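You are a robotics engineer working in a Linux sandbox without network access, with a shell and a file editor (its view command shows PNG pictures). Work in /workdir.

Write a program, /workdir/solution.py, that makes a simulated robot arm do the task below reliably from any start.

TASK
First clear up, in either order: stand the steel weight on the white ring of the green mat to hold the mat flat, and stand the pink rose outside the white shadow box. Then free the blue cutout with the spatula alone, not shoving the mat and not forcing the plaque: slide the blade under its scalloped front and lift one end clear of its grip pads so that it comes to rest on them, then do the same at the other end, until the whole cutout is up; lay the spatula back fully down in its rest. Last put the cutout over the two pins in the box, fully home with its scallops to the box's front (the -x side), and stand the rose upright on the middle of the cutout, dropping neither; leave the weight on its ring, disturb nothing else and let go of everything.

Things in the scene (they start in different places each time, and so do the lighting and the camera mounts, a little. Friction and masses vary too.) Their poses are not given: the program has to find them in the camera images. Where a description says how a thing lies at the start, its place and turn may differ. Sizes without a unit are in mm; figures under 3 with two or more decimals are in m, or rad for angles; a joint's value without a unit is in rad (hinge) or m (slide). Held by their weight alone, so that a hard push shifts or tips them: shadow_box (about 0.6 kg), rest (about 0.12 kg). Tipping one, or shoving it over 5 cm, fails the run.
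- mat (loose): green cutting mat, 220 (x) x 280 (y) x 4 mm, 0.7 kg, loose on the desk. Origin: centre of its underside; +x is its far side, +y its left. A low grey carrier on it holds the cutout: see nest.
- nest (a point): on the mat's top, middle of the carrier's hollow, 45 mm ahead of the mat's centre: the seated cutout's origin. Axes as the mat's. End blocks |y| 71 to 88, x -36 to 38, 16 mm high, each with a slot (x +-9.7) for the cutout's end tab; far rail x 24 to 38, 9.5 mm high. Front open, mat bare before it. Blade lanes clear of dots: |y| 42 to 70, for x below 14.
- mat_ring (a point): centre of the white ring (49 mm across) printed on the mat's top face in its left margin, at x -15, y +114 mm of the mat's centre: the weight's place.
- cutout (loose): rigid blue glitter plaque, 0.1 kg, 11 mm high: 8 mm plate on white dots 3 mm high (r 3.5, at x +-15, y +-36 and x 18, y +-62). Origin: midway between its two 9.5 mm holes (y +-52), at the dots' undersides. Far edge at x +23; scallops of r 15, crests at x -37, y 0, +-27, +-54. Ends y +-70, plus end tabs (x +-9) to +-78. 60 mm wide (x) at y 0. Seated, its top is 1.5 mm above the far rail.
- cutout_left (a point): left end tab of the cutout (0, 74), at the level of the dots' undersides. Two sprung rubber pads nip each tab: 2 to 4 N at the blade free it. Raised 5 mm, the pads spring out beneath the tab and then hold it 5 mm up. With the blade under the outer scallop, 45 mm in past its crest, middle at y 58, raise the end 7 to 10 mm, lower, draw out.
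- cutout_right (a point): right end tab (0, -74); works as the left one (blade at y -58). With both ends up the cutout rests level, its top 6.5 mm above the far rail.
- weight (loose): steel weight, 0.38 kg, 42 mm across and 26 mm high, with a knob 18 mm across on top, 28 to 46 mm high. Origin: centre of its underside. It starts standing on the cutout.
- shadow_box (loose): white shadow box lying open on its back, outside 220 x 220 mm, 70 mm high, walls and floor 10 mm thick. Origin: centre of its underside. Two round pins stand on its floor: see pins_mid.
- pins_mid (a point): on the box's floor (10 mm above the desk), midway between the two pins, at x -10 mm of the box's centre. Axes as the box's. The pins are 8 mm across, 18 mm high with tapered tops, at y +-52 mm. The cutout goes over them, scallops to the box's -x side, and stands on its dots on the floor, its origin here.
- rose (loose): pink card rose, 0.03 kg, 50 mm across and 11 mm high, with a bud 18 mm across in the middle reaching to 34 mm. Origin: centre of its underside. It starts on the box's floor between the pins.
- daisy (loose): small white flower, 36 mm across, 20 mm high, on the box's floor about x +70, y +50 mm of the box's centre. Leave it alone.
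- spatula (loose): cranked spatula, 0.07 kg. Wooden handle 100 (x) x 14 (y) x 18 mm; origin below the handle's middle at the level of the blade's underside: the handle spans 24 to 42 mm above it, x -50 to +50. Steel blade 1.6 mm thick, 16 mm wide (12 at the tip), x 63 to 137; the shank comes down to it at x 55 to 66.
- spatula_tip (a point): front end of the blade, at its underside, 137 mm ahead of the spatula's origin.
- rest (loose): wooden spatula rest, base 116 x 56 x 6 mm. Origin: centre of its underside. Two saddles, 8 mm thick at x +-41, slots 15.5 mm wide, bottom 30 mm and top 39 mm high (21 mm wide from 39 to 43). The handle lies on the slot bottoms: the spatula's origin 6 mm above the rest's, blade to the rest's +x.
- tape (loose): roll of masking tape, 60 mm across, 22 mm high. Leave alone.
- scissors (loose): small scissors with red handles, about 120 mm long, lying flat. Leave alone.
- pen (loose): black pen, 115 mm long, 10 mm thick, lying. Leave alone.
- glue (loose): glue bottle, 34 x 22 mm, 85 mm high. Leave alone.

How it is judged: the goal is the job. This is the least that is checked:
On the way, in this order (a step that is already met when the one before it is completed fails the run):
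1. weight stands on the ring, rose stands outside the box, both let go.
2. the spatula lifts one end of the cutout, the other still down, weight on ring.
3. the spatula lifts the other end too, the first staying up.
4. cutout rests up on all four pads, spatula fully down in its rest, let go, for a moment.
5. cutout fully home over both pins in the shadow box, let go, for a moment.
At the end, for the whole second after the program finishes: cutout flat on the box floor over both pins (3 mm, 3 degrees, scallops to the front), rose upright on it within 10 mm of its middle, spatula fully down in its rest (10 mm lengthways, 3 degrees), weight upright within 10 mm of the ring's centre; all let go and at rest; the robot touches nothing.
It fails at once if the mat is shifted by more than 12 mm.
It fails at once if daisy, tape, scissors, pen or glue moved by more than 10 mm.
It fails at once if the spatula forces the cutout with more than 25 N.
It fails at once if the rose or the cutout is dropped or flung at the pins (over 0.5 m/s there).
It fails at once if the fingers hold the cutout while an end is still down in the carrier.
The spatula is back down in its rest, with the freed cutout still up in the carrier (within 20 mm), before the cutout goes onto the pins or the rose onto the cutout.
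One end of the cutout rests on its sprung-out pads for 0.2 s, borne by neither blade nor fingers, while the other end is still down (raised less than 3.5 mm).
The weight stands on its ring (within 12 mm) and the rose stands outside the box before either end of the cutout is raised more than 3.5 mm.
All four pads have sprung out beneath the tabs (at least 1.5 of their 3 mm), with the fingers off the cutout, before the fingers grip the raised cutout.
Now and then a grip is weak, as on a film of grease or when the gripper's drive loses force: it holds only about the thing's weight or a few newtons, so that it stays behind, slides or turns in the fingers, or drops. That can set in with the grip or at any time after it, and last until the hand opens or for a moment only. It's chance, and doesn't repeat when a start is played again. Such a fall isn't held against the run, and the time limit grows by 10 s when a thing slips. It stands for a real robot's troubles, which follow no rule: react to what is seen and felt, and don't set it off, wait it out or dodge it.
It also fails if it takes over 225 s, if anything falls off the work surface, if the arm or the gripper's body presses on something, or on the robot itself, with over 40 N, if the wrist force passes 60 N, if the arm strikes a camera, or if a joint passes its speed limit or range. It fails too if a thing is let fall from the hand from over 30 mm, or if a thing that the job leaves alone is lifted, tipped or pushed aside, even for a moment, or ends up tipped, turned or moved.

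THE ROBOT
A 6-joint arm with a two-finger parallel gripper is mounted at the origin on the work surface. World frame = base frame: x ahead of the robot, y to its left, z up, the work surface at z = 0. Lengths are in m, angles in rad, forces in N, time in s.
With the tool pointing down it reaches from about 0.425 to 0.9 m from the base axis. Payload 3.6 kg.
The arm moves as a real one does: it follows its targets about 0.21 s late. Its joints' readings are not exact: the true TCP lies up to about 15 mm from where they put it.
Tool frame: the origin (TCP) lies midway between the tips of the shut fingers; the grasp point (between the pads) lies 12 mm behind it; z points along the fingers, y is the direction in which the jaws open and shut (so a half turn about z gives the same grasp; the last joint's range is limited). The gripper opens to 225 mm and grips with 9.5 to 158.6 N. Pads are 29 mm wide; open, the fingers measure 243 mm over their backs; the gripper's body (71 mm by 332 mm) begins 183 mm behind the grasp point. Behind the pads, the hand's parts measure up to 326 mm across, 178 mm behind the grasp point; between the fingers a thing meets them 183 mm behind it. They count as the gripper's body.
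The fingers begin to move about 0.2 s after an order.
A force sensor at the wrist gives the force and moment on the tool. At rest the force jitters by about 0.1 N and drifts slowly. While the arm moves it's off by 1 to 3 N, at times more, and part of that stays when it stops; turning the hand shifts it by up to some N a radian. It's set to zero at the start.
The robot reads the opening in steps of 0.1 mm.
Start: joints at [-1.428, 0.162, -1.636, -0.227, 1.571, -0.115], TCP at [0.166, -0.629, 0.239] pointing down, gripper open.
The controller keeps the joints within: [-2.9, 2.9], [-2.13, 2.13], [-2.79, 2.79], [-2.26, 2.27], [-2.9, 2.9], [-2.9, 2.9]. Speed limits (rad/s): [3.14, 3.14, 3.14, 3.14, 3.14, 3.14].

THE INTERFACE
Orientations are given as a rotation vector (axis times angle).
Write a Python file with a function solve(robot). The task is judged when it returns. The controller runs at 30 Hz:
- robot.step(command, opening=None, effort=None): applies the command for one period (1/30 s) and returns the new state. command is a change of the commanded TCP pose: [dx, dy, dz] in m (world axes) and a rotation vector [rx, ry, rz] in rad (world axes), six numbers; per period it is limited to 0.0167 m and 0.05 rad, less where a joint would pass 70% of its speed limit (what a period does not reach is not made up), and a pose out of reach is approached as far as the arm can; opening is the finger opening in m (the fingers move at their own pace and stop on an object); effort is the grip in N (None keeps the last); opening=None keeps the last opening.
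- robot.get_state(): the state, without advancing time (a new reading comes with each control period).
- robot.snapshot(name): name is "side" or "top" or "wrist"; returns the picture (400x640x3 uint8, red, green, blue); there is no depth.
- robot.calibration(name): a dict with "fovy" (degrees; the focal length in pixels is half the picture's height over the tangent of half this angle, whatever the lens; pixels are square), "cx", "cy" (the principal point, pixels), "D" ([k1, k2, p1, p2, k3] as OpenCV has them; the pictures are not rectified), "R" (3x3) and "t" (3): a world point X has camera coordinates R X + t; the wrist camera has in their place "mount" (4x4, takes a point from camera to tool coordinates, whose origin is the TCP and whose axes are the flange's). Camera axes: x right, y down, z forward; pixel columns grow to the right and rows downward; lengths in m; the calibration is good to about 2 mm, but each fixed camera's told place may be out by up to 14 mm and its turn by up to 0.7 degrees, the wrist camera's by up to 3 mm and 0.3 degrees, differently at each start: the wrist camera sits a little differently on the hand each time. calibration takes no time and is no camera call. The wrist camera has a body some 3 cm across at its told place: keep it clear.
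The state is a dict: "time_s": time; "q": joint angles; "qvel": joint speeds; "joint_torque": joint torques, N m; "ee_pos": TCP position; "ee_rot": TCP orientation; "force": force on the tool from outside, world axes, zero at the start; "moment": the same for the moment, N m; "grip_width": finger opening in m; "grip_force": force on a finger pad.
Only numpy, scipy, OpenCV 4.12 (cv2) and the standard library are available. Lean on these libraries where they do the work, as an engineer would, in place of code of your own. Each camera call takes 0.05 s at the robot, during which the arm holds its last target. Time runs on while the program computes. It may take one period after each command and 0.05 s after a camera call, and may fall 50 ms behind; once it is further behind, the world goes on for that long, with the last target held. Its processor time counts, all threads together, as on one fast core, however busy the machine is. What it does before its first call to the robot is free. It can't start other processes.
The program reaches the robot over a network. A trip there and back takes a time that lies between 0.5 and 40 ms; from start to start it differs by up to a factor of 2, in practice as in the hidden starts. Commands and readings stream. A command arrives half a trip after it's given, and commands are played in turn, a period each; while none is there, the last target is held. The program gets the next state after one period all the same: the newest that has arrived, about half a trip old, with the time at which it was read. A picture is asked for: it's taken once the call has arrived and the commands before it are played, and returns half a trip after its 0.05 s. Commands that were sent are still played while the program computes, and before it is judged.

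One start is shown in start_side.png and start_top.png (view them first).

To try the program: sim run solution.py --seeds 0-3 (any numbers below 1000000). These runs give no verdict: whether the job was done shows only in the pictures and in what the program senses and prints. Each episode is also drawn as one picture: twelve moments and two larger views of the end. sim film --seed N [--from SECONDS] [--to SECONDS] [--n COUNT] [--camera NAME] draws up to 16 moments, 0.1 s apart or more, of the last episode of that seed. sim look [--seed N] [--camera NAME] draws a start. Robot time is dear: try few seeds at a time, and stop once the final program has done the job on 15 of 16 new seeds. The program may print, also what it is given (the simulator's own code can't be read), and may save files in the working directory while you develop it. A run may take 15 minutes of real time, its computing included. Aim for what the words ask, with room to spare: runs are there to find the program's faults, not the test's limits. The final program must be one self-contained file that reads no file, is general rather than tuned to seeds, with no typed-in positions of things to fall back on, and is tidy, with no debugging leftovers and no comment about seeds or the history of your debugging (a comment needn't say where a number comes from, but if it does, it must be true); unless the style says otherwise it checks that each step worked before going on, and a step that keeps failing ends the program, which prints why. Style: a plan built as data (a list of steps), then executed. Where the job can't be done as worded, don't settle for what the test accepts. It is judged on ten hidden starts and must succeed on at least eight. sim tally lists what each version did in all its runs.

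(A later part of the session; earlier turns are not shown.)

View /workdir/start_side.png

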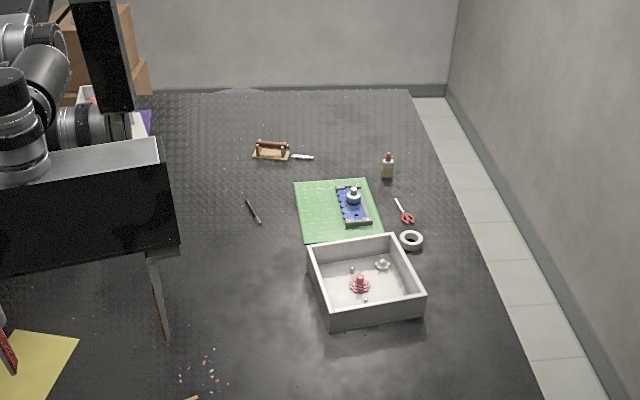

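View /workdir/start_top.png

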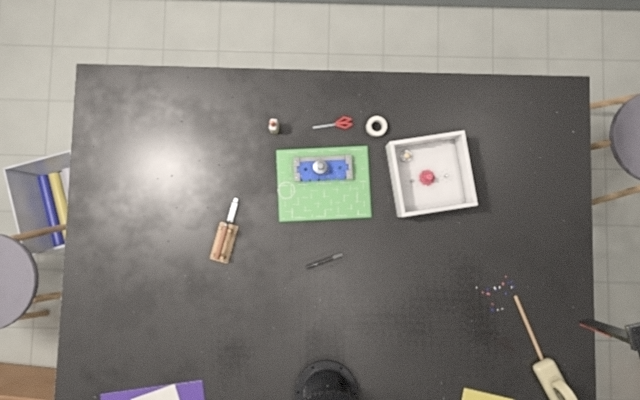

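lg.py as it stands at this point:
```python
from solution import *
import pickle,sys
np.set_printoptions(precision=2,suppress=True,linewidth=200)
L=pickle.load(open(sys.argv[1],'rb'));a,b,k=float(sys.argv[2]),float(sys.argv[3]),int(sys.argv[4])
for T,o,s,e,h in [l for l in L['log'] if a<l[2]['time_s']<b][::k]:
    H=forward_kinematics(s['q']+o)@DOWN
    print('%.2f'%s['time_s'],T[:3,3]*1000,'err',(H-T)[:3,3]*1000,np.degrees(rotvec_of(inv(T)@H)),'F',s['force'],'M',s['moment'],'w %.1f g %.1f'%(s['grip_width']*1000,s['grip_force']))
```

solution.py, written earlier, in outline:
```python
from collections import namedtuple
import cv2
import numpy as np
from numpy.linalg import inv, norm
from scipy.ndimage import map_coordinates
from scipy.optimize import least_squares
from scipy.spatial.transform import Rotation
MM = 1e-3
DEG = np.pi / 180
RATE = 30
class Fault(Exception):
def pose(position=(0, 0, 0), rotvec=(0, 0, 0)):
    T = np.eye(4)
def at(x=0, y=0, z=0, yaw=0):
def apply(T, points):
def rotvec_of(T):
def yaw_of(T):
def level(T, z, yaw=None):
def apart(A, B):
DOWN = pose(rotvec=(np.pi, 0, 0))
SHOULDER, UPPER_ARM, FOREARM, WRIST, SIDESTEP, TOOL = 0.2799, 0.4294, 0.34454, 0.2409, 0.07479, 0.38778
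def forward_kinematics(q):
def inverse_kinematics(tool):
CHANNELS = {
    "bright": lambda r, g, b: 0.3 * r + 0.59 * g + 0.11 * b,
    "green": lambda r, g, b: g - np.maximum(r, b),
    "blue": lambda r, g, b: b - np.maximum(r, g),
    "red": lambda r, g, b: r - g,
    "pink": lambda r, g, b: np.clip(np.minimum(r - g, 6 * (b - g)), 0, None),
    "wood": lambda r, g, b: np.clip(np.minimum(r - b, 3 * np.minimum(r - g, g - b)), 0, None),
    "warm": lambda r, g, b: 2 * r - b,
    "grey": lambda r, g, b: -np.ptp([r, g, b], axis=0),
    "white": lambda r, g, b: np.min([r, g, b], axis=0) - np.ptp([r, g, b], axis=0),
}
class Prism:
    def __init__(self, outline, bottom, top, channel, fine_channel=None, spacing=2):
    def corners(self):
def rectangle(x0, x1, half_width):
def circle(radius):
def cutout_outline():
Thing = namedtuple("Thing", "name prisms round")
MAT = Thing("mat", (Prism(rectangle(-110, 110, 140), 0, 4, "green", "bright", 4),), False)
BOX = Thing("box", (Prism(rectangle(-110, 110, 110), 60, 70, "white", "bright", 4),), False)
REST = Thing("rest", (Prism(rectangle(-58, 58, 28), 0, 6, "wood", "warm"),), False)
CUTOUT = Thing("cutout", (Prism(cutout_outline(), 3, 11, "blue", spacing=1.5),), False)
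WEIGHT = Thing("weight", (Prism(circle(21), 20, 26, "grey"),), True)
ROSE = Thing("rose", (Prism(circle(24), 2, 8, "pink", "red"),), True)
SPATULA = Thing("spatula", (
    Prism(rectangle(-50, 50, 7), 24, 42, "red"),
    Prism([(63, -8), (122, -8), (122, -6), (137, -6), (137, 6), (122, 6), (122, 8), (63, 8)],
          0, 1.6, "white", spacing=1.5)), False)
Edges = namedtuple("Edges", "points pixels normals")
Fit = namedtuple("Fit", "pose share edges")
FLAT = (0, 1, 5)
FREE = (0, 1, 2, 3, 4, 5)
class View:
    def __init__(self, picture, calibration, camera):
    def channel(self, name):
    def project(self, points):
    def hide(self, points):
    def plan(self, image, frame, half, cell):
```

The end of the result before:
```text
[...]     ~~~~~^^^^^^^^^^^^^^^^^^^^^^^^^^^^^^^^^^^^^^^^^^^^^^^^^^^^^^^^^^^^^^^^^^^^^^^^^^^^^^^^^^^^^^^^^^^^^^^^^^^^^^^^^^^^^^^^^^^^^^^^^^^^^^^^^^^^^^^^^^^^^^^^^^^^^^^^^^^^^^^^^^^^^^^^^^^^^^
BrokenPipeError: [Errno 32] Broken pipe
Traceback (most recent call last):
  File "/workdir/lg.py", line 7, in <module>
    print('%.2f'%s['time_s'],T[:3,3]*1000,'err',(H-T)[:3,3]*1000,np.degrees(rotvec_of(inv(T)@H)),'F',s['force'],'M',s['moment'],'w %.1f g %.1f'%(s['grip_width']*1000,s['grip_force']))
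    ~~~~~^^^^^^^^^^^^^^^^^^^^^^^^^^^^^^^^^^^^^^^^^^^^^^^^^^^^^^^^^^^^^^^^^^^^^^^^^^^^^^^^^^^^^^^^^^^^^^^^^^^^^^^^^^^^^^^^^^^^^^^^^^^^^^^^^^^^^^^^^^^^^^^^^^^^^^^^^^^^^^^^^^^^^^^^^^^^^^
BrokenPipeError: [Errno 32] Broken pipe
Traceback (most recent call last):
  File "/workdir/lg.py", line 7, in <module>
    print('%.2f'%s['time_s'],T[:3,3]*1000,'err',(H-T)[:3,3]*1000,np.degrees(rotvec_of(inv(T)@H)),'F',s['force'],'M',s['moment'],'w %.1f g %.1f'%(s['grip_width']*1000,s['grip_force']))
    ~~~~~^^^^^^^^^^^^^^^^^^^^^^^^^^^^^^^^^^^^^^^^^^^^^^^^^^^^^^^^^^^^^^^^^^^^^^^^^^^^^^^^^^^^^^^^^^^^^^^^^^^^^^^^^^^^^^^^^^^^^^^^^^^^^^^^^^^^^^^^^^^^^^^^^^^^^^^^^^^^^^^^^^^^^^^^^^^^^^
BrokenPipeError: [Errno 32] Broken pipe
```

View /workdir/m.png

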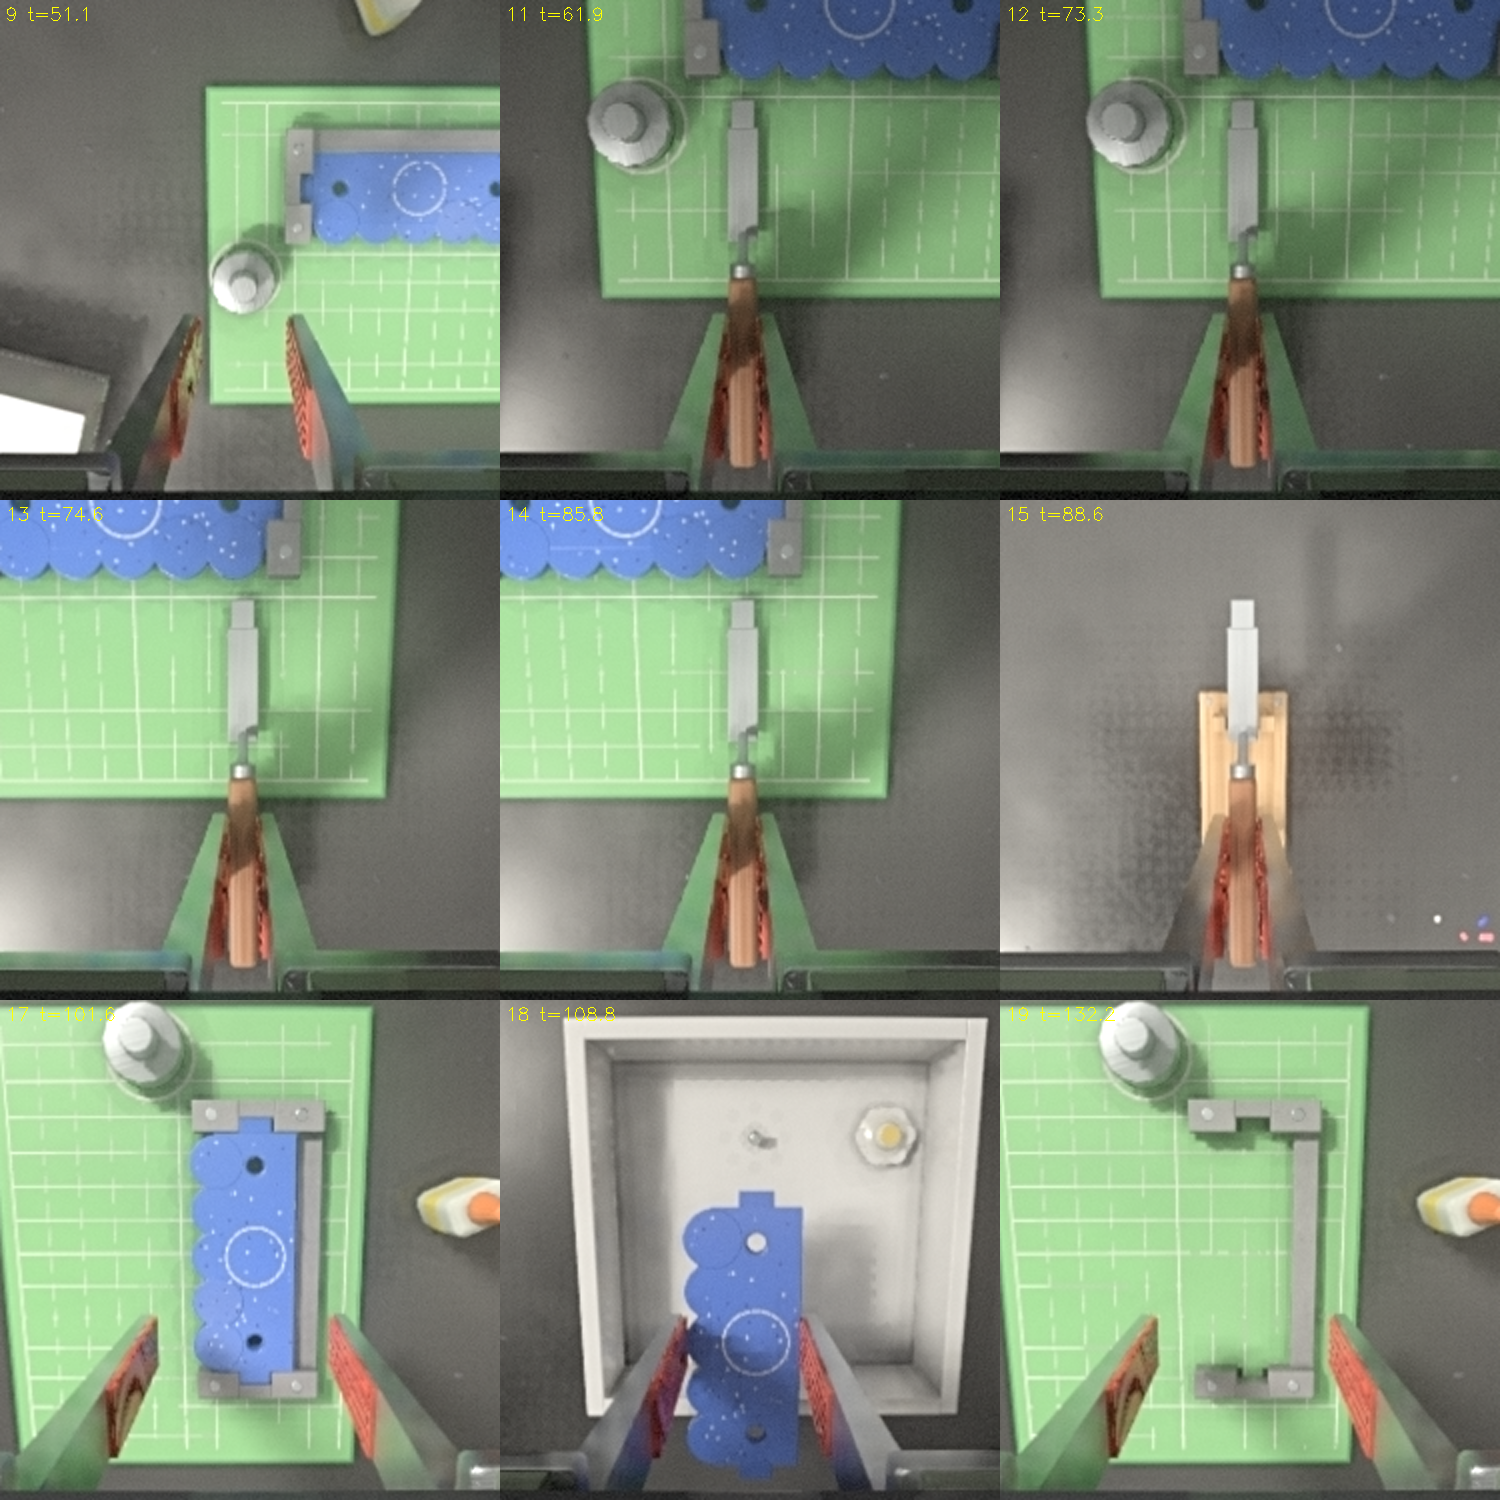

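```bash
cd /workdir; cat > b2.py <<'E'
from solution import *
import pickle,sys
np.set_printoptions(precision=2,suppress=True,linewidth=220)
def sh(T): return np.r_[T[:3,3]*1000,np.degrees(rotvec_of(T))]
def load(f):
  L=pickle.load(open(f,'rb'));off=L['log'][-1][1];S=L['shots'];mount=inv(S[-1]['hand']@DOWN)@S[-1]['cam'];P=S[7]['poses'];obs=[]
  t=np.array([l[2]['time_s'] for l in L['log']]);V=np.array([l[2]['qvel'] for l in L['log']])
  for i,s in enumerate(S[1:],1):
    q=s['state']['q'];tool=forward_kinematics(q+off);v=View(s['im'],s['cal'],tool@mount);hide_hand(v,tool,s['state']['grip_width'])
    if s['held']:
        for p in dict(spatula=SPATULA,cutout=CUTOUT,rose=ROSE,weight=WEIGHT)[s['held']].prisms:v.hide(apply(s['hand']@s['in_hand'],p.corners()))
    d=np.array([np.sign(np.r_[0,V[(t<s['state']['time_s'])&(abs(V[:,j])>.004),j]][-1]) for j in range(6)])
    for th in(MAT,BOX):
        if apart(tool,P[th.name])>.2: continue
        F=v.fit(th,P[th.name],(0,1,2,5));G=v.fit(th,F.pose,FREE,(2,))
        print(i,th.name,sh(s['hand'])[[0,1,2,5]].round(),'d',(sh(F.pose)-sh(P[th.name]))[[0,1,2,5]],'6d',sh(G.pose)-sh(P[th.name]),d,len(F.edges.points))
        obs.append((th,v,q,F.edges,d,s['state']['joint_torque']))
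  return obs,P,S[1]['cal']['mount']
obs,P,M=load(sys.argv[1])
def fk2(q,l):
    return (pose((0, 0, SHOULDER+l[0]), (0, 0, q[0])) @ pose((l[5],0,0),(0, q[1], 0)) @ pose((0, 0, UPPER_ARM+l[1]), (0, -q[2], 0)) @ pose((0, 0, FOREARM+l[2]), (0, q[3], 0))
            @ pose((0, SIDESTEP+l[3], WRIST+l[4]), (0, 0, q[4] - np.pi / 2))@ pose(rotvec=(0, np.pi / 2, 0)) @ pose((0, 0, TOOL), (0, 0, q[5] + np.pi)))
K0=obs[0][1].K.copy();D0=obs[0][1].D.copy();qm=np.mean([o[2] for o in obs],0)
for hyp in('','b','g','l','k','bk','gk','bg','bgk'):
    def res(x):
        r=[x*1.];b,g,l,k=(x[18+6*i:24+6*i]*(c in hyp) for i,c in enumerate('bglk'))
        for th,v,q,e,d,tau in obs:
            v.K=K0+[[k[0],0,k[1]],[0,k[0],k[2]],[0,0,0]];v.D=D0+[k[3]*.005,0,0,0,0]
            v.camera=fk2(q+np.r_[0,x[:5]]*.01+b*d*1e-3+g*(q-qm)*.01,l*2e-3)@M@pose(x[5:8]*2e-3,x[8:11]*.003);y=x[11:14] if th is MAT else x[14:17]
            r.append(v.misfit(e,P[th.name]@at(y[0]*20,y[1]*20,0,y[2]*.05))+x[17]*.2)
        r[0]*=.3
        return np.concatenate(r)
    o=least_squares(res,np.zeros(42));m=abs(o.fun)<1;m[:42]=1;o=least_squares(lambda x:res(x)[m],o.x);print(hyp,'%.3f'%o.fun[42:].std(),o.x[:11],o.x[17].round(2),*[o.x[18+6*i:24+6*i] for i,c in enumerate('bglk') if c in hyp])
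E
OMP_NUM_THREADS=1 python3 b2.py d/r_21866276.pkl
```

```text
1 mat [629. 180. 161. -76.] d [ 0.04 -0.2  -0.82  0.01] 6d [-0.01 -0.27 -0.83  0.12 -0.16  0.01] [ 1.  1. -1. -1. -1.  1.] 230
2 mat [662.  45. 111. 104.] d [ 0.11 -0.03  0.24 -0.01] 6d [ 0.06 -0.1   0.25  0.09 -0.13 -0.01] [-1.  1. -1. -1. -1. -1.] 229
3 box [392. 376. 110.  89.] d [-0.04 -0.04  0.54  0.03] 6d [-0.28 -0.21  0.49 -0.21  0.39  0.02] [ 1. -1. -1. -1. -1.  1.] 197
4 box [352. 401. 140.  -1.] d [ 0.   -0.    0.41 -0.01] 6d [-0.02 -0.28  0.4  -0.42  0.05  0.  ] [ 1. -1.  1.  1. -1.  1.] 199
5 mat [571.  92.  41.  14.] d [-0.05  0.08 -0.4   0.  ] 6d [ 0.03 -0.06 -0.39  0.15  0.1   0.01] [-1.  1. -1. -1. -1. -1.] 233
6 box [373. 404. 104.  -1.] d [0.14 0.11 0.67 0.08] 6d [-0.08  0.13  0.69  0.03  0.24  0.08] [1. 1. 1. 1. 1. 1.] 162
8 mat [674. 119. 105.  14.] d [-0.04 -0.5   0.22 -0.  ] 6d [-0.9   3.    1.62 -4.56 -0.45  0.05] [-1.  1.  1.  1. -1. -1.] 165
9 mat [588. 214. 104.  14.] d [ 0.09 -1.34 -0.17  0.04] 6d [ 0.17 -1.4  -0.12  0.08  0.18  0.02] [-1. -1. -1.  1. -1.  1.] 232
11 mat [509. 137.  33.  14.] d [ 0.03 -0.35 -0.71  0.03] 6d [ 0.11 -0.34 -0.71 -0.02  0.2   0.01] [ 1.  1. -1. -1.  1.  1.] 165
12 mat [509. 136.  32.  14.] d [ 0.18 -0.36 -0.61  0.02] 6d [ 0.23 -0.36 -0.64 -0.01  0.16  0.01] [-1. -1.  1.  1.  1. -1.] 165
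13 mat [538.  24.  33.  14.] d [-0.02  0.97 -0.1   0.03] 6d [ 0.02  0.78 -0.37  0.23  0.16  0.01] [-1.  1.  1.  1. -1. -1.] 158
14 mat [538.  25.  32.  14.] d [-0.01  1.04 -0.03  0.05] 6d [ 0.04  0.84 -0.31  0.24  0.18  0.03] [-1. -1.  1.  1. -1. -1.] 158
17 mat [692.  83.  59. 104.] d [ 0.7  -0.61  1.17 -0.01] 6d [ 0.87 -0.69  1.17  0.09  0.28 -0.01] [ 1.  1. -1. -1.  1. -1.] 202
18 box [381. 349.  94.  89.] d [-0.15  0.24 -0.01  0.01] 6d [-0.27 -0.03  0.06 -0.34  0.21  0.03] [ 1. -1. -1. -1. -1.  1.] 171
19 mat [692.  83.  59. 104.] d [-1.24 -0.99  1.22 -0.01] 6d [-1.04 -1.03  1.21  0.04  0.34 -0.01] [-1.  1. -1. -1.  1. -1.] 204
 0.242 [-0.74  0.44 -0.71 -0.31  0.46  1.94 -0.42  1.43  1.26 -0.36 -0.2 ] -0.83
b 0.243 [-0.63  0.46 -0.74 -0.29  0.47  1.92 -0.38  1.15  1.22 -0.32 -0.19] -0.63 [-0.01 -0.16 -0.1  -0.16  0.09 -0.13]
g 0.265 [-0.78 -0.23 -1.06 -0.5   0.5   2.08 -0.07  0.33  1.4  -0.58 -0.26] -0.82 [0.56 0.24 0.24 0.63 0.97 0.03]
l 0.262 [-0.84 -0.17 -0.88 -0.45  0.51  1.94 -0.02  0.36  1.49 -0.34 -0.18] -0.88 [-1.4   0.75 -0.83 -0.14  2.02  0.35]
k 0.249 [-0.83  0.42 -0.6  -0.29  0.43  2.03 -0.24  1.05  1.09 -0.1  -0.16] -1.13 [ 0.89  0.4   0.46 -0.03  0.    0.  ]
bk 0.244 [-0.71  0.39 -0.61 -0.15  0.33  2.16 -0.24  0.6   1.1   0.48 -0.09] -1.09 [-0.03 -0.18 -0.07 -0.15  0.21 -0.22] [ 1.    1.13  0.28 -0.21  0.    0.  ]
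gk 0.258 [ 0.04 -0.09 -1.69 -0.38  0.42  2.16 -0.32  0.98  2.45 -0.15 -0.19] 0.75 [0.48 0.02 0.4  1.05 1.25 0.03] [-4.09  0.52 -1.75  0.65  0.    0.  ]
bg 0.266 [-0.86 -0.36 -1.13 -0.45  0.5   2.07 -0.15  0.38  1.27 -0.57 -0.24] -0.98 [-0.01 -0.02 -0.03 -0.02  0.12 -0.01] [0.54 0.29 0.22 0.65 0.23 0.04]
bgk 0.259 [-0.23 -0.38 -1.73 -0.25  0.35  2.32 -0.43  0.97  2.2   0.22 -0.16] 0.4 [-0.03 -0.02 -0.01 -0.06  0.22  0.03] [0.5  0.21 0.41 1.12 0.37 0.03] [-3.72  1.13 -1.66  0.6   0.    0.  ]
```

```bash
cd /workdir; python3 - <<'E'
s=open('b2.py').read()
s=s.replace("obs,P,M=load(sys.argv[1])","obs,P,M=load(sys.argv[1]);obs=obs[:-1]").replace("        print(i,th.name","        if len(sys.argv)>2:print(i,th.name")
s=s.replace("obs.append((th,v,q,F.edges,","ok=abs(v.misfit(G.edges,G.pose))<.4;E=Edges(*(a[ok] for a in G.edges));E=E._replace(pixels=E.pixels+E.normals*v.misfit(E,G.pose)[:,None]*0)\n        obs.append((th,v,q,E,")
s=s.replace("('','b','g','l','k','bk','gk','bg','bgk')","('','b','g','l','k','gk','gq','gqk','gqb','gql')").replace("b,g,l,k=(","b,g,l,k,qq=(").replace("'bglk'","'bglkq'").replace("+g*(q-qm)*.01","+g*(q-qm)*.01+qq*(q-qm)**2*.01").replace('42','48').replace(";m=abs(o.fun)<1;m[:48]=1;o=least_squares(lambda x:res(x)[m],o.x)","")
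open('b2.py','w').write(s)
E
OMP_NUM_THREADS=1 python3 b2.py d/r_21866276.pkl; python3 lg.py d/r_21866276.pkl 103.5 105.6 2;python3 lg.py d/r_21866276.pkl 41 42.4 3
```

```text
 0.178 [-0.7   0.46 -0.84 -0.27  0.44  1.78 -0.71  1.34  0.88 -0.16 -0.14] -0.41
b 0.173 [-0.61  0.45 -0.9  -0.22  0.48  1.75 -0.76  1.06  0.71 -0.13 -0.12] -0.18 [-0.04 -0.15 -0.2  -0.27  0.12 -0.11]
g 0.154 [-0.78 -0.31 -1.18 -0.33  0.42  1.71 -0.19  0.62  1.26  0.   -0.1 ] -1.81 [ 0.43 -0.42 -0.5  -0.39  0.67  0.03]
l 0.151 [-0.67 -0.2  -1.13 -0.32  0.42  1.65 -0.09  0.1   1.26  0.11 -0.07] -1.68 [ 0.03 -1.16 -1.12  0.05  1.68  0.8 ]
k 0.174 [-0.66  0.46 -0.95 -0.2   0.41  1.79 -0.74  2.02  0.48 -0.08 -0.13] -0.09 [-1.25  0.07  0.35 -0.14  0.    0.  ]
gk 0.138 [ 0.08 -0.1  -1.8  -0.27  0.4   1.7  -0.4   1.42  2.01  0.01 -0.1 ] -0.51 [ 0.32 -0.72 -0.41 -0.06  0.73  0.02] [-4.05 -0.01 -1.39  0.38  0.    0.  ]
gq 0.140 [-0.68  0.   -0.94 -0.32  0.41  1.75 -0.29  0.42  1.15 -0.05 -0.12] -1.02 [ 0.52 -0.33 -0.23 -0.21  0.65  0.03] [ 0.2   1.94  0.12 -0.12 -0.    0.01]
gqk 0.133 [-0.22 -0.08 -1.53 -0.29  0.42  1.76 -0.45  1.16  1.85 -0.06 -0.12] -0.39 [ 0.41 -0.58 -0.34 -0.13  0.71  0.03] [-2.94  0.02 -1.16  0.5   0.   -0.  ] [ 0.15  1.43  0.2   0.5  -0.    0.  ]
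gqb 0.138 [-0.68 -0.08 -1.03 -0.22  0.43  1.6  -0.42  0.34  0.94  0.14 -0.05] -1.07 [-0.03 -0.01 -0.2  -0.18  0.11  0.02] [ 0.53 -0.22 -0.16 -0.05  0.36  0.04] [ 0.29  1.64  0.28 -0.53 -0.    0.01]
gql 0.135 [-1.52 -0.93 -1.   -0.3   0.43  1.69 -0.4   0.29  1.01  0.02 -0.09] -0.37 [0.28 1.   0.53 0.76 0.61 0.02] [ 0.98 -1.37 -0.42 -0.03  2.34  1.31] [ 0.15  1.81  0.36  0.3  -0.   -0.  ]
103.52 [682.8  119.96  14.5 ] err [-0.16 -0.06  0.86] [ 0.02 -0.    0.  ] F [-2.18  3.31  0.28] M [-0.09  0.02  0.03] w 74.0 g 0.0
103.58 [682.8  119.96  14.5 ] err [-0.03 -0.05  0.5 ] [ 0. -0. -0.] F [-2.27  2.99  0.33] M [-0.08  0.01  0.04] w 74.0 g 0.0
103.65 [682.8  119.96  14.5 ] err [ 0.02 -0.05  0.3 ] [-0.01  0.    0.  ] F [-2.35  3.19  0.56] M [-0.09  0.02  0.03] w 74.0 g 0.0
103.72 [682.8  119.96  14.5 ] err [ 0.05 -0.07  0.21] [-0.01  0.   -0.  ] F [-2.38  3.21  0.54] M [-0.09  0.03  0.04] w 74.0 g 0.0
103.78 [682.8  119.96  14.5 ] err [ 0.04 -0.04  0.15] [-0.01  0.    0.  ] F [-2.25  3.14  0.46] M [-0.08  0.01  0.04] w 74.0 g 0.0
103.85 [682.8  119.96  14.5 ] err [ 0.04 -0.04  0.12] [-0.01  0.    0.  ] F [-2.31  3.27  0.41] M [-0.07  0.    0.05] w 74.0 g 0.0
103.92 [682.8  119.96  14.5 ] err [ 0.02 -0.05  0.08] [-0.01  0.    0.  ] F [-2.4   3.24  0.4 ] M [-0.06  0.01  0.05] w 74.0 g 0.0
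103.98 [682.8  119.96  14.5 ] err [ 0.01 -0.04  0.07] [-0.01  0.    0.  ] F [-2.27  3.24  0.41] M [-0.09  0.03  0.04] w 74.0 g 0.0
104.05 [682.8  119.96  14.5 ] err [ 0.01 -0.06  0.04] [-0.01  0.   -0.  ] F [-2.18  3.28  0.51] M [-0.1   0.    0.04] w 74.0 g 0.0
104.12 [682.8  119.96  14.5 ] err [-0.02 -0.04 -0.  ] [-0.  0. -0.] F [-2.1   3.15  0.02] M [-0.09 -0.06  0.04] w 72.5 g 0.0
104.18 [682.8  119.96  14.5 ] err [-0.03 -0.05  0.  ] [-0. -0. -0.] F [-2.14  2.92  0.13] M [-0.12 -0.04  0.03] w 65.7 g 0.0
104.25 [682.8  119.96  14.5 ] err [ 0.17 -0.01  0.12] [-0.03  0.    0.  ] F [-0.62  4.06 -0.69] M [ 0.21 -0.97  0.01] w 59.1 g 40.2
104.32 [682.8  119.96  14.5 ] err [ 0.21 -0.02  0.14] [-0.04  0.01  0.  ] F [-0.15  4.14 -0.68] M [ 0.18 -0.8   0.01] w 59.0 g 40.0
104.38 [682.8  119.96  14.5 ] err [ 0.2  -0.02  0.13] [-0.03  0.01  0.  ] F [ 0.16  4.04 -0.59] M [ 0.2  -0.84 -0.  ] w 59.0 g 40.0
104.45 [682.8  119.96  14.98] err [ 0.2  -0.03 -0.34] [-0.03  0.01 -0.  ] F [ 0.17  4.01 -0.67] M [ 0.2  -0.85  0.02] w 59.0 g 40.0
104.52 [682.8  119.96  16.1 ] err [ 0.2  -0.04 -1.47] [-0.03  0.01 -0.  ] F [ 0.24  3.88 -0.71] M [ 0.18 -0.86  0.01] w 59.0 g 40.0
104.58 [682.8  119.96  17.7 ] err [ 0.21 -0.03 -3.07] [-0.03  0.   -0.  ] F [ 0.16  4.01 -0.69] M [ 0.2  -0.84 -0.  ] w 59.0 g 40.0
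104.65 [682.8  119.96  19.3 ] err [ 0.12 -0.03 -4.36] [-0.03  0.   -0.  ] F [ 4.06  4.7  -2.  ] M [ 0.38 -2.1  -0.  ] w 59.0 g 40.0
104.72 [682.8  119.96  20.9 ] err [-0.06 -0.03 -4.98] [-0.01 -0.    0.  ] F [ 2.39  4.55 -1.29] M [ 0.35 -1.62 -0.02] w 59.0 g 40.0
104.78 [682.8  119.96  22.5 ] err [-0.06 -0.04 -5.38] [-0. -0. -0.] F [ 3.43  4.53 -2.43] M [ 0.38 -1.9   0.01] w 59.0 g 40.0
104.85 [682.8  119.96  24.1 ] err [-0.27 -0.04 -6.08] [ 0.02 -0.    0.  ] F [ 3.02  4.65 -2.34] M [ 0.38 -2.    0.03] w 59.0 g 40.0
104.92 [682.8  119.96  25.54] err [-0.76 -0.08 -6.84] [ 0.07 -0.02  0.  ] F [ 2.93  4.42 -2.8 ] M [ 0.35 -1.96  0.03] w 59.0 g 40.0
104.98 [682.8  119.96  26.34] err [-1.26 -0.11 -6.88] [ 0.13 -0.03  0.  ] F [ 2.87  4.38 -2.46] M [ 0.37 -1.93  0.03] w 59.0 g 40.0
105.05 [682.8  119.96  26.95] err [-1.59 -0.14 -6.57] [ 0.17 -0.03 -0.  ] F [ 3.1   4.44 -2.74] M [ 0.37 -1.94  0.02] w 59.0 g 40.0
105.12 [682.8  119.96  29.22] err [-1.79 -0.14 -7.97] [ 0.19 -0.04  0.  ] F [ 3.19  4.53 -2.36] M [ 0.38 -1.95  0.03] w 59.0 g 40.0
105.18 [682.8  119.96  33.3 ] err [ -1.99  -0.14 -11.3 ] [ 0.22 -0.04 -0.  ] F [ 2.98  4.71 -1.95] M [ 0.37 -1.9   0.05] w 59.0 g 40.0
105.25 [682.8  119.96  37.83] err [ -2.82  -0.2  -15.  ] [ 0.32 -0.06  0.  ] F [-2.59  4.05 -2.78] M [-0.08  0.04  0.03] w 59.0 g 40.0
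105.32 [682.8  119.96  42.37] err [ -3.11  -0.25 -17.14] [ 0.37 -0.07 -0.  ] F [-2.17  4.15 -1.87] M [-0.12  0.05  0.04] w 59.0 g 40.0
105.38 [682.8  119.96  46.9 ] err [ -2.31  -0.2  -17.36] [ 0.28 -0.05  0.  ] F [-2.13  3.85 -0.76] M [-0.08 -0.    0.03] w 59.0 g 40.0
105.45 [682.8  119.96  51.43] err [ -1.39  -0.16 -16.89] [ 0.17 -0.03 -0.  ] F [-2.83  4.39 -1.02] M [-0.09 -0.02  0.05] w 59.0 g 40.0
105.52 [682.8  119.96  55.97] err [ -0.8   -0.09 -16.4 ] [ 0.1  -0.02  0.  ] F [-2.42  3.27 -0.66] M [-0.08  0.    0.05] w 59.0 g 40.0
105.58 [682.8  119.96  60.5 ] err [ -0.45  -0.1  -16.06] [ 0.05 -0.01 -0.  ] F [-2.75  3.6  -0.73] M [-0.09 -0.01  0.04] w 59.0 g 40.0
41.03 [695.45 101.94  45.  ] err [0.04 0.02 0.12] [ 0.01 -0.02 -0.  ] F [0.68 2.72 0.49] M [-0.09  0.03  0.05] w 45.0 g 0.0
41.13 [695.45 101.94  45.  ] err [0.04 0.04 0.1 ] [ 0.01 -0.02  0.  ] F [0.58 2.86 0.51] M [-0.08  0.03  0.06] w 45.0 g 0.0
41.23 [695.45 101.94  45.  ] err [0.01 0.03 0.04] [ 0.01 -0.01 -0.  ] F [0.57 2.8  0.52] M [-0.08  0.03  0.05] w 45.0 g 0.0
41.33 [695.45 101.94  45.  ] err [-0.01  0.02  0.  ] [ 0.01 -0.01 -0.  ] F [0.45 3.2  0.55] M [-0.04  0.03  0.04] w 36.6 g 0.0
41.43 [695.45 101.94  45.  ] err [-0.03  0.04 -0.02] [ 0.01 -0.01 -0.  ] F [0.39 3.27 0.38] M [-0.06  0.    0.04] w 23.7 g 0.0
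41.53 [695.45 101.94  45.  ] err [-0.    0.03  0.01] [ 0.   -0.01  0.  ] F [0.49 2.42 0.53] M [-0.21 -0.01  0.05] w 17.3 g 40.0
41.63 [695.45 101.94  45.  ] err [-0.02  0.03 -0.01] [ 0.01 -0.01 -0.  ] F [0.83 2.45 0.42] M [-0.19 -0.02  0.04] w 17.3 g 40.0
41.73 [695.45 101.94  45.48] err [-0.02  0.01 -0.5 ] [ 0.01 -0.01 -0.  ] F [0.58 2.48 0.49] M [-0.21 -0.01  0.05] w 17.3 g 40.0
41.83 [695.45 101.94  47.4 ] err [-0.01  0.02 -2.39] [ 0.   -0.01  0.  ] F [0.58 2.59 0.55] M [-0.19 -0.    0.05] w 17.3 g 40.0
41.93 [695.45 101.94  49.8 ] err [-0.27  0.04 -4.73] [0.01 0.02 0.  ] F [ 1.14  3.41 -2.6 ] M [-0.03 -0.08  0.05] w 17.3 g 40.0
42.03 [695.45 101.94  52.2 ] err [-1.3  -0.01 -6.22] [ 0.04  0.15 -0.  ] F [ 0.22  3.1  -4.27] M [-0.05  0.09  0.05] w 17.3 g 40.0
42.13 [695.45 101.94  54.6 ] err [-0.55  0.01 -5.74] [ 0.02  0.06 -0.  ] F [ 0.1   2.84 -2.89] M [-0.06 -0.01  0.05] w 17.3 g 40.0
42.23 [695.45 101.94  56.52] err [-0.11  0.02 -4.87] [0.01 0.   0.  ] F [ 0.51  2.49 -2.86] M [-0.08  0.01  0.05] w 17.3 g 40.0
42.33 [695.45 101.94  57.4 ] err [ 0.03  0.06 -3.31] [ 0.01 -0.02  0.  ] F [ 1.13  2.89 -2.9 ] M [-0.09  0.03  0.05] w 17.3 g 40.0
```

```bash
cd /workdir; f=d/r_21866276.pkl; for t in "115.4 116.5" "119 120" "122.6 123.6" "125.9 127.1"; do python3 lg.py $f $t 3; echo; done
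```

```text
115.43 [382.07 406.24  31.05] err [0.26 0.32 1.27] [-0.04 -0.03  0.01] F [-1.27  4.16  1.08] M [-0.03 -0.06  0.04] w 59.0 g 40.0
115.53 [382.07 406.24  30.65] err [0.22 0.27 1.13] [-0.04 -0.03  0.01] F [-2.01  3.42 -0.73] M [-0.1   0.01  0.06] w 59.0 g 40.0
115.63 [382.07 406.24  30.25] err [-0.19 -0.05  0.73] [0.01 0.01 0.01] F [-1.82  3.36 -0.84] M [-0.09  0.04  0.04] w 59.0 g 40.0
115.73 [382.07 406.24  29.86] err [-0.21 -0.08  0.67] [0.01 0.01 0.01] F [-1.79  3.56 -0.73] M [-0.09  0.02  0.06] w 59.0 g 40.0
115.83 [382.07 406.24  29.46] err [-0.2  -0.08  0.68] [0.01 0.01 0.01] F [-1.61  3.46 -0.59] M [-0.11  0.01  0.06] w 59.0 g 40.0
115.93 [382.07 406.24  29.06] err [-0.19 -0.07  0.7 ] [0.01 0.01 0.01] F [-1.81  3.52 -0.86] M [-0.09  0.02  0.04] w 59.0 g 40.0
116.03 [382.07 406.24  28.67] err [-0.15 -0.04  0.76] [0.01 0.01 0.  ] F [-1.63  3.5  -0.55] M [-0.1   0.01  0.03] w 59.0 g 40.0
116.13 [382.07 406.24  28.27] err [-0.14 -0.04  0.78] [0.   0.01 0.01] F [-1.99  3.57 -0.72] M [-0.09  0.01  0.04] w 59.0 g 40.0
116.23 [382.07 406.24  27.87] err [-0.11 -0.01  0.82] [0.   0.   0.01] F [-1.73  3.66 -0.83] M [-0.09  0.    0.04] w 59.0 g 40.0
116.33 [382.07 406.24  27.48] err [-0.09  0.01  0.85] [-0.    0.    0.01] F [-1.89  3.26 -0.43] M [-0.17 -0.02  0.05] w 59.0 g 40.0
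116.43 [382.07 406.24  27.08] err [-0.02  0.03  0.92] [-0.01 -0.    0.01] F [-1.55  2.61  0.23] M [-0.42 -0.1   0.05] w 59.0 g 40.0

119.03 [382.01 403.24  30.12] err [-0.04 -0.17  0.68] [ 0.01  0.01 -0.01] F [-1.52  3.39 -0.64] M [-0.07  0.01  0.03] w 59.0 g 40.0
119.13 [382.01 403.24  29.72] err [-0.06 -0.15  0.67] [ 0.01  0.01 -0.01] F [-1.77  3.59 -0.72] M [-0.1   0.02  0.06] w 59.0 g 40.0
119.23 [382.01 403.24  29.33] err [-0.05 -0.17  0.67] [ 0.01  0.01 -0.01] F [-1.85  3.96 -0.7 ] M [-0.08  0.01  0.07] w 59.0 g 40.0
119.33 [382.01 403.24  28.93] err [-0.04 -0.15  0.72] [ 0.01  0.01 -0.01] F [-1.86  3.75 -0.52] M [-0.09  0.02  0.06] w 59.0 g 40.0
119.43 [382.01 403.24  28.53] err [-0.03 -0.13  0.75] [ 0.01  0.01 -0.01] F [-1.65  3.63 -0.83] M [-0.09  0.02  0.05] w 59.0 g 40.0
119.53 [382.01 403.24  28.14] err [-0.   -0.11  0.8 ] [ 0.    0.   -0.01] F [-1.83  3.79 -0.92] M [-0.11  0.    0.05] w 59.0 g 40.0
119.63 [382.01 403.24  27.74] err [ 0.03 -0.08  0.86] [-0.   -0.   -0.01] F [-1.85  3.72 -0.68] M [-0.05 -0.01  0.05] w 59.0 g 40.0
119.73 [382.01 403.24  27.34] err [ 0.09 -0.07  0.91] [-0.01 -0.   -0.01] F [-1.96  3.6  -0.33] M [ 0.02 -0.    0.06] w 59.0 g 40.0
119.83 [382.01 403.24  26.95] err [0.15 0.   0.98] [-0.02 -0.01 -0.01] F [-1.8   4.54 -0.03] M [ 0.17 -0.05  0.05] w 59.0 g 40.0
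119.93 [382.01 403.24  26.55] err [0.22 0.07 1.06] [-0.03 -0.02 -0.01] F [-1.48  4.78  0.71] M [ 0.34 -0.04  0.06] w 59.0 g 40.0

122.63 [383.54 404.71  30.38] err [-0.29  0.14  0.76] [ 0.01 -0.01 -0.02] F [-1.74  3.63 -0.85] M [-0.11  0.02  0.04] w 59.0 g 40.0
122.73 [383.54 404.71  29.99] err [-0.35  0.08  0.73] [ 0.02 -0.01 -0.02] F [-1.81  3.7  -0.91] M [-0.09 -0.    0.04] w 59.0 g 40.0
122.83 [383.54 404.71  29.59] err [-0.34  0.11  0.76] [ 0.02 -0.01 -0.02] F [-1.94  3.66 -0.59] M [-0.1   0.01  0.05] w 59.0 g 40.0
122.93 [383.54 404.71  29.19] err [-0.31  0.11  0.8 ] [ 0.02 -0.01 -0.02] F [-1.83  3.25 -0.7 ] M [-0.09  0.    0.03] w 59.0 g 40.0
123.03 [383.54 404.71  28.8 ] err [-0.27  0.13  0.84] [ 0.01 -0.01 -0.02] F [-1.89  3.31 -0.58] M [-0.09  0.01  0.04] w 59.0 g 40.0
123.13 [383.54 404.71  28.4 ] err [-0.26  0.14  0.84] [ 0.01 -0.01 -0.02] F [-1.78  3.7  -0.51] M [-0.08  0.03  0.06] w 59.0 g 40.0
123.23 [383.54 404.71  28.  ] err [-0.24  0.15  0.85] [ 0.01 -0.01 -0.02] F [-1.85  3.5  -0.59] M [-0.09  0.01  0.03] w 59.0 g 40.0
123.33 [383.54 404.71  27.61] err [-0.25  0.16  0.86] [ 0.01 -0.01 -0.02] F [-1.67  3.36 -0.82] M [-0.1   0.02  0.06] w 59.0 g 40.0
123.43 [383.54 404.71  27.21] err [-0.24  0.17  0.87] [ 0.01 -0.01 -0.02] F [-1.93  3.59 -0.78] M [-0.14  0.05  0.05] w 59.0 g 40.0
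123.53 [383.54 404.71  26.81] err [-0.25  0.15  0.86] [ 0.01 -0.01 -0.02] F [-2.55  3.25 -0.02] M [-0.24  0.18  0.04] w 59.0 g 40.0

125.93 [380.54 404.77  30.78] err [-0.22  0.05  0.78] [ 0.01 -0.01  0.01] F [-1.84  3.52 -0.84] M [-0.08  0.    0.05] w 59.0 g 40.0
126.03 [380.54 404.77  30.38] err [-0.2   0.05  0.73] [ 0.01 -0.01  0.  ] F [-1.7   3.67 -0.8 ] M [-0.09  0.    0.06] w 59.0 g 40.0
126.13 [380.54 404.77  29.99] err [-0.23  0.04  0.68] [ 0.02 -0.    0.01] F [-1.76  3.48 -0.77] M [-0.1   0.01  0.04] w 59.0 g 40.0
126.23 [380.54 404.77  29.59] err [-0.23  0.05  0.69] [ 0.02 -0.    0.01] F [-1.7   3.27 -0.78] M [-0.09 -0.    0.04] w 59.0 g 40.0
126.33 [380.54 404.77  29.19] err [-0.23  0.03  0.7 ] [ 0.02 -0.    0.01] F [-1.82  3.24 -0.58] M [-0.09  0.03  0.04] w 59.0 g 40.0
126.43 [380.54 404.77  28.8 ] err [-0.2   0.05  0.75] [ 0.02 -0.01  0.01] F [-1.89  3.44 -0.62] M [-0.11  0.01  0.04] w 59.0 g 40.0
126.53 [380.54 404.77  28.4 ] err [-0.2   0.06  0.77] [ 0.02 -0.01  0.01] F [-1.91  3.44 -0.57] M [-0.1  -0.    0.04] w 59.0 g 40.0
126.63 [380.54 404.77  28.  ] err [-0.17  0.08  0.82] [ 0.01 -0.01  0.01] F [-1.64  3.19 -0.34] M [-0.14 -0.03  0.06] w 59.0 g 40.0
126.73 [380.54 404.77  27.61] err [ 0.   -0.1   0.85] [-0.01  0.01  0.01] F [-1.75  3.27 -0.53] M [-0.13 -0.05  0.06] w 59.0 g 40.0
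126.83 [380.54 404.77  27.21] err [ 0.06 -0.04  0.92] [-0.02  0.01  0.01] F [-1.22  3.01 -0.29] M [-0.21 -0.18  0.06] w 59.0 g 40.0
126.93 [380.54 404.77  26.81] err [ 0.17 -0.    1.01] [-0.03  0.    0.01] F [-0.66  2.73  0.42] M [-0.32 -0.39  0.05] w 59.0 g 40.0
127.03 [380.54 404.77  26.42] err [0.28 0.08 1.12] [-0.05 -0.01  0.  ] F [-0.11  2.46  1.56] M [-0.49 -0.65  0.05] w 59.0 g 40.0
```

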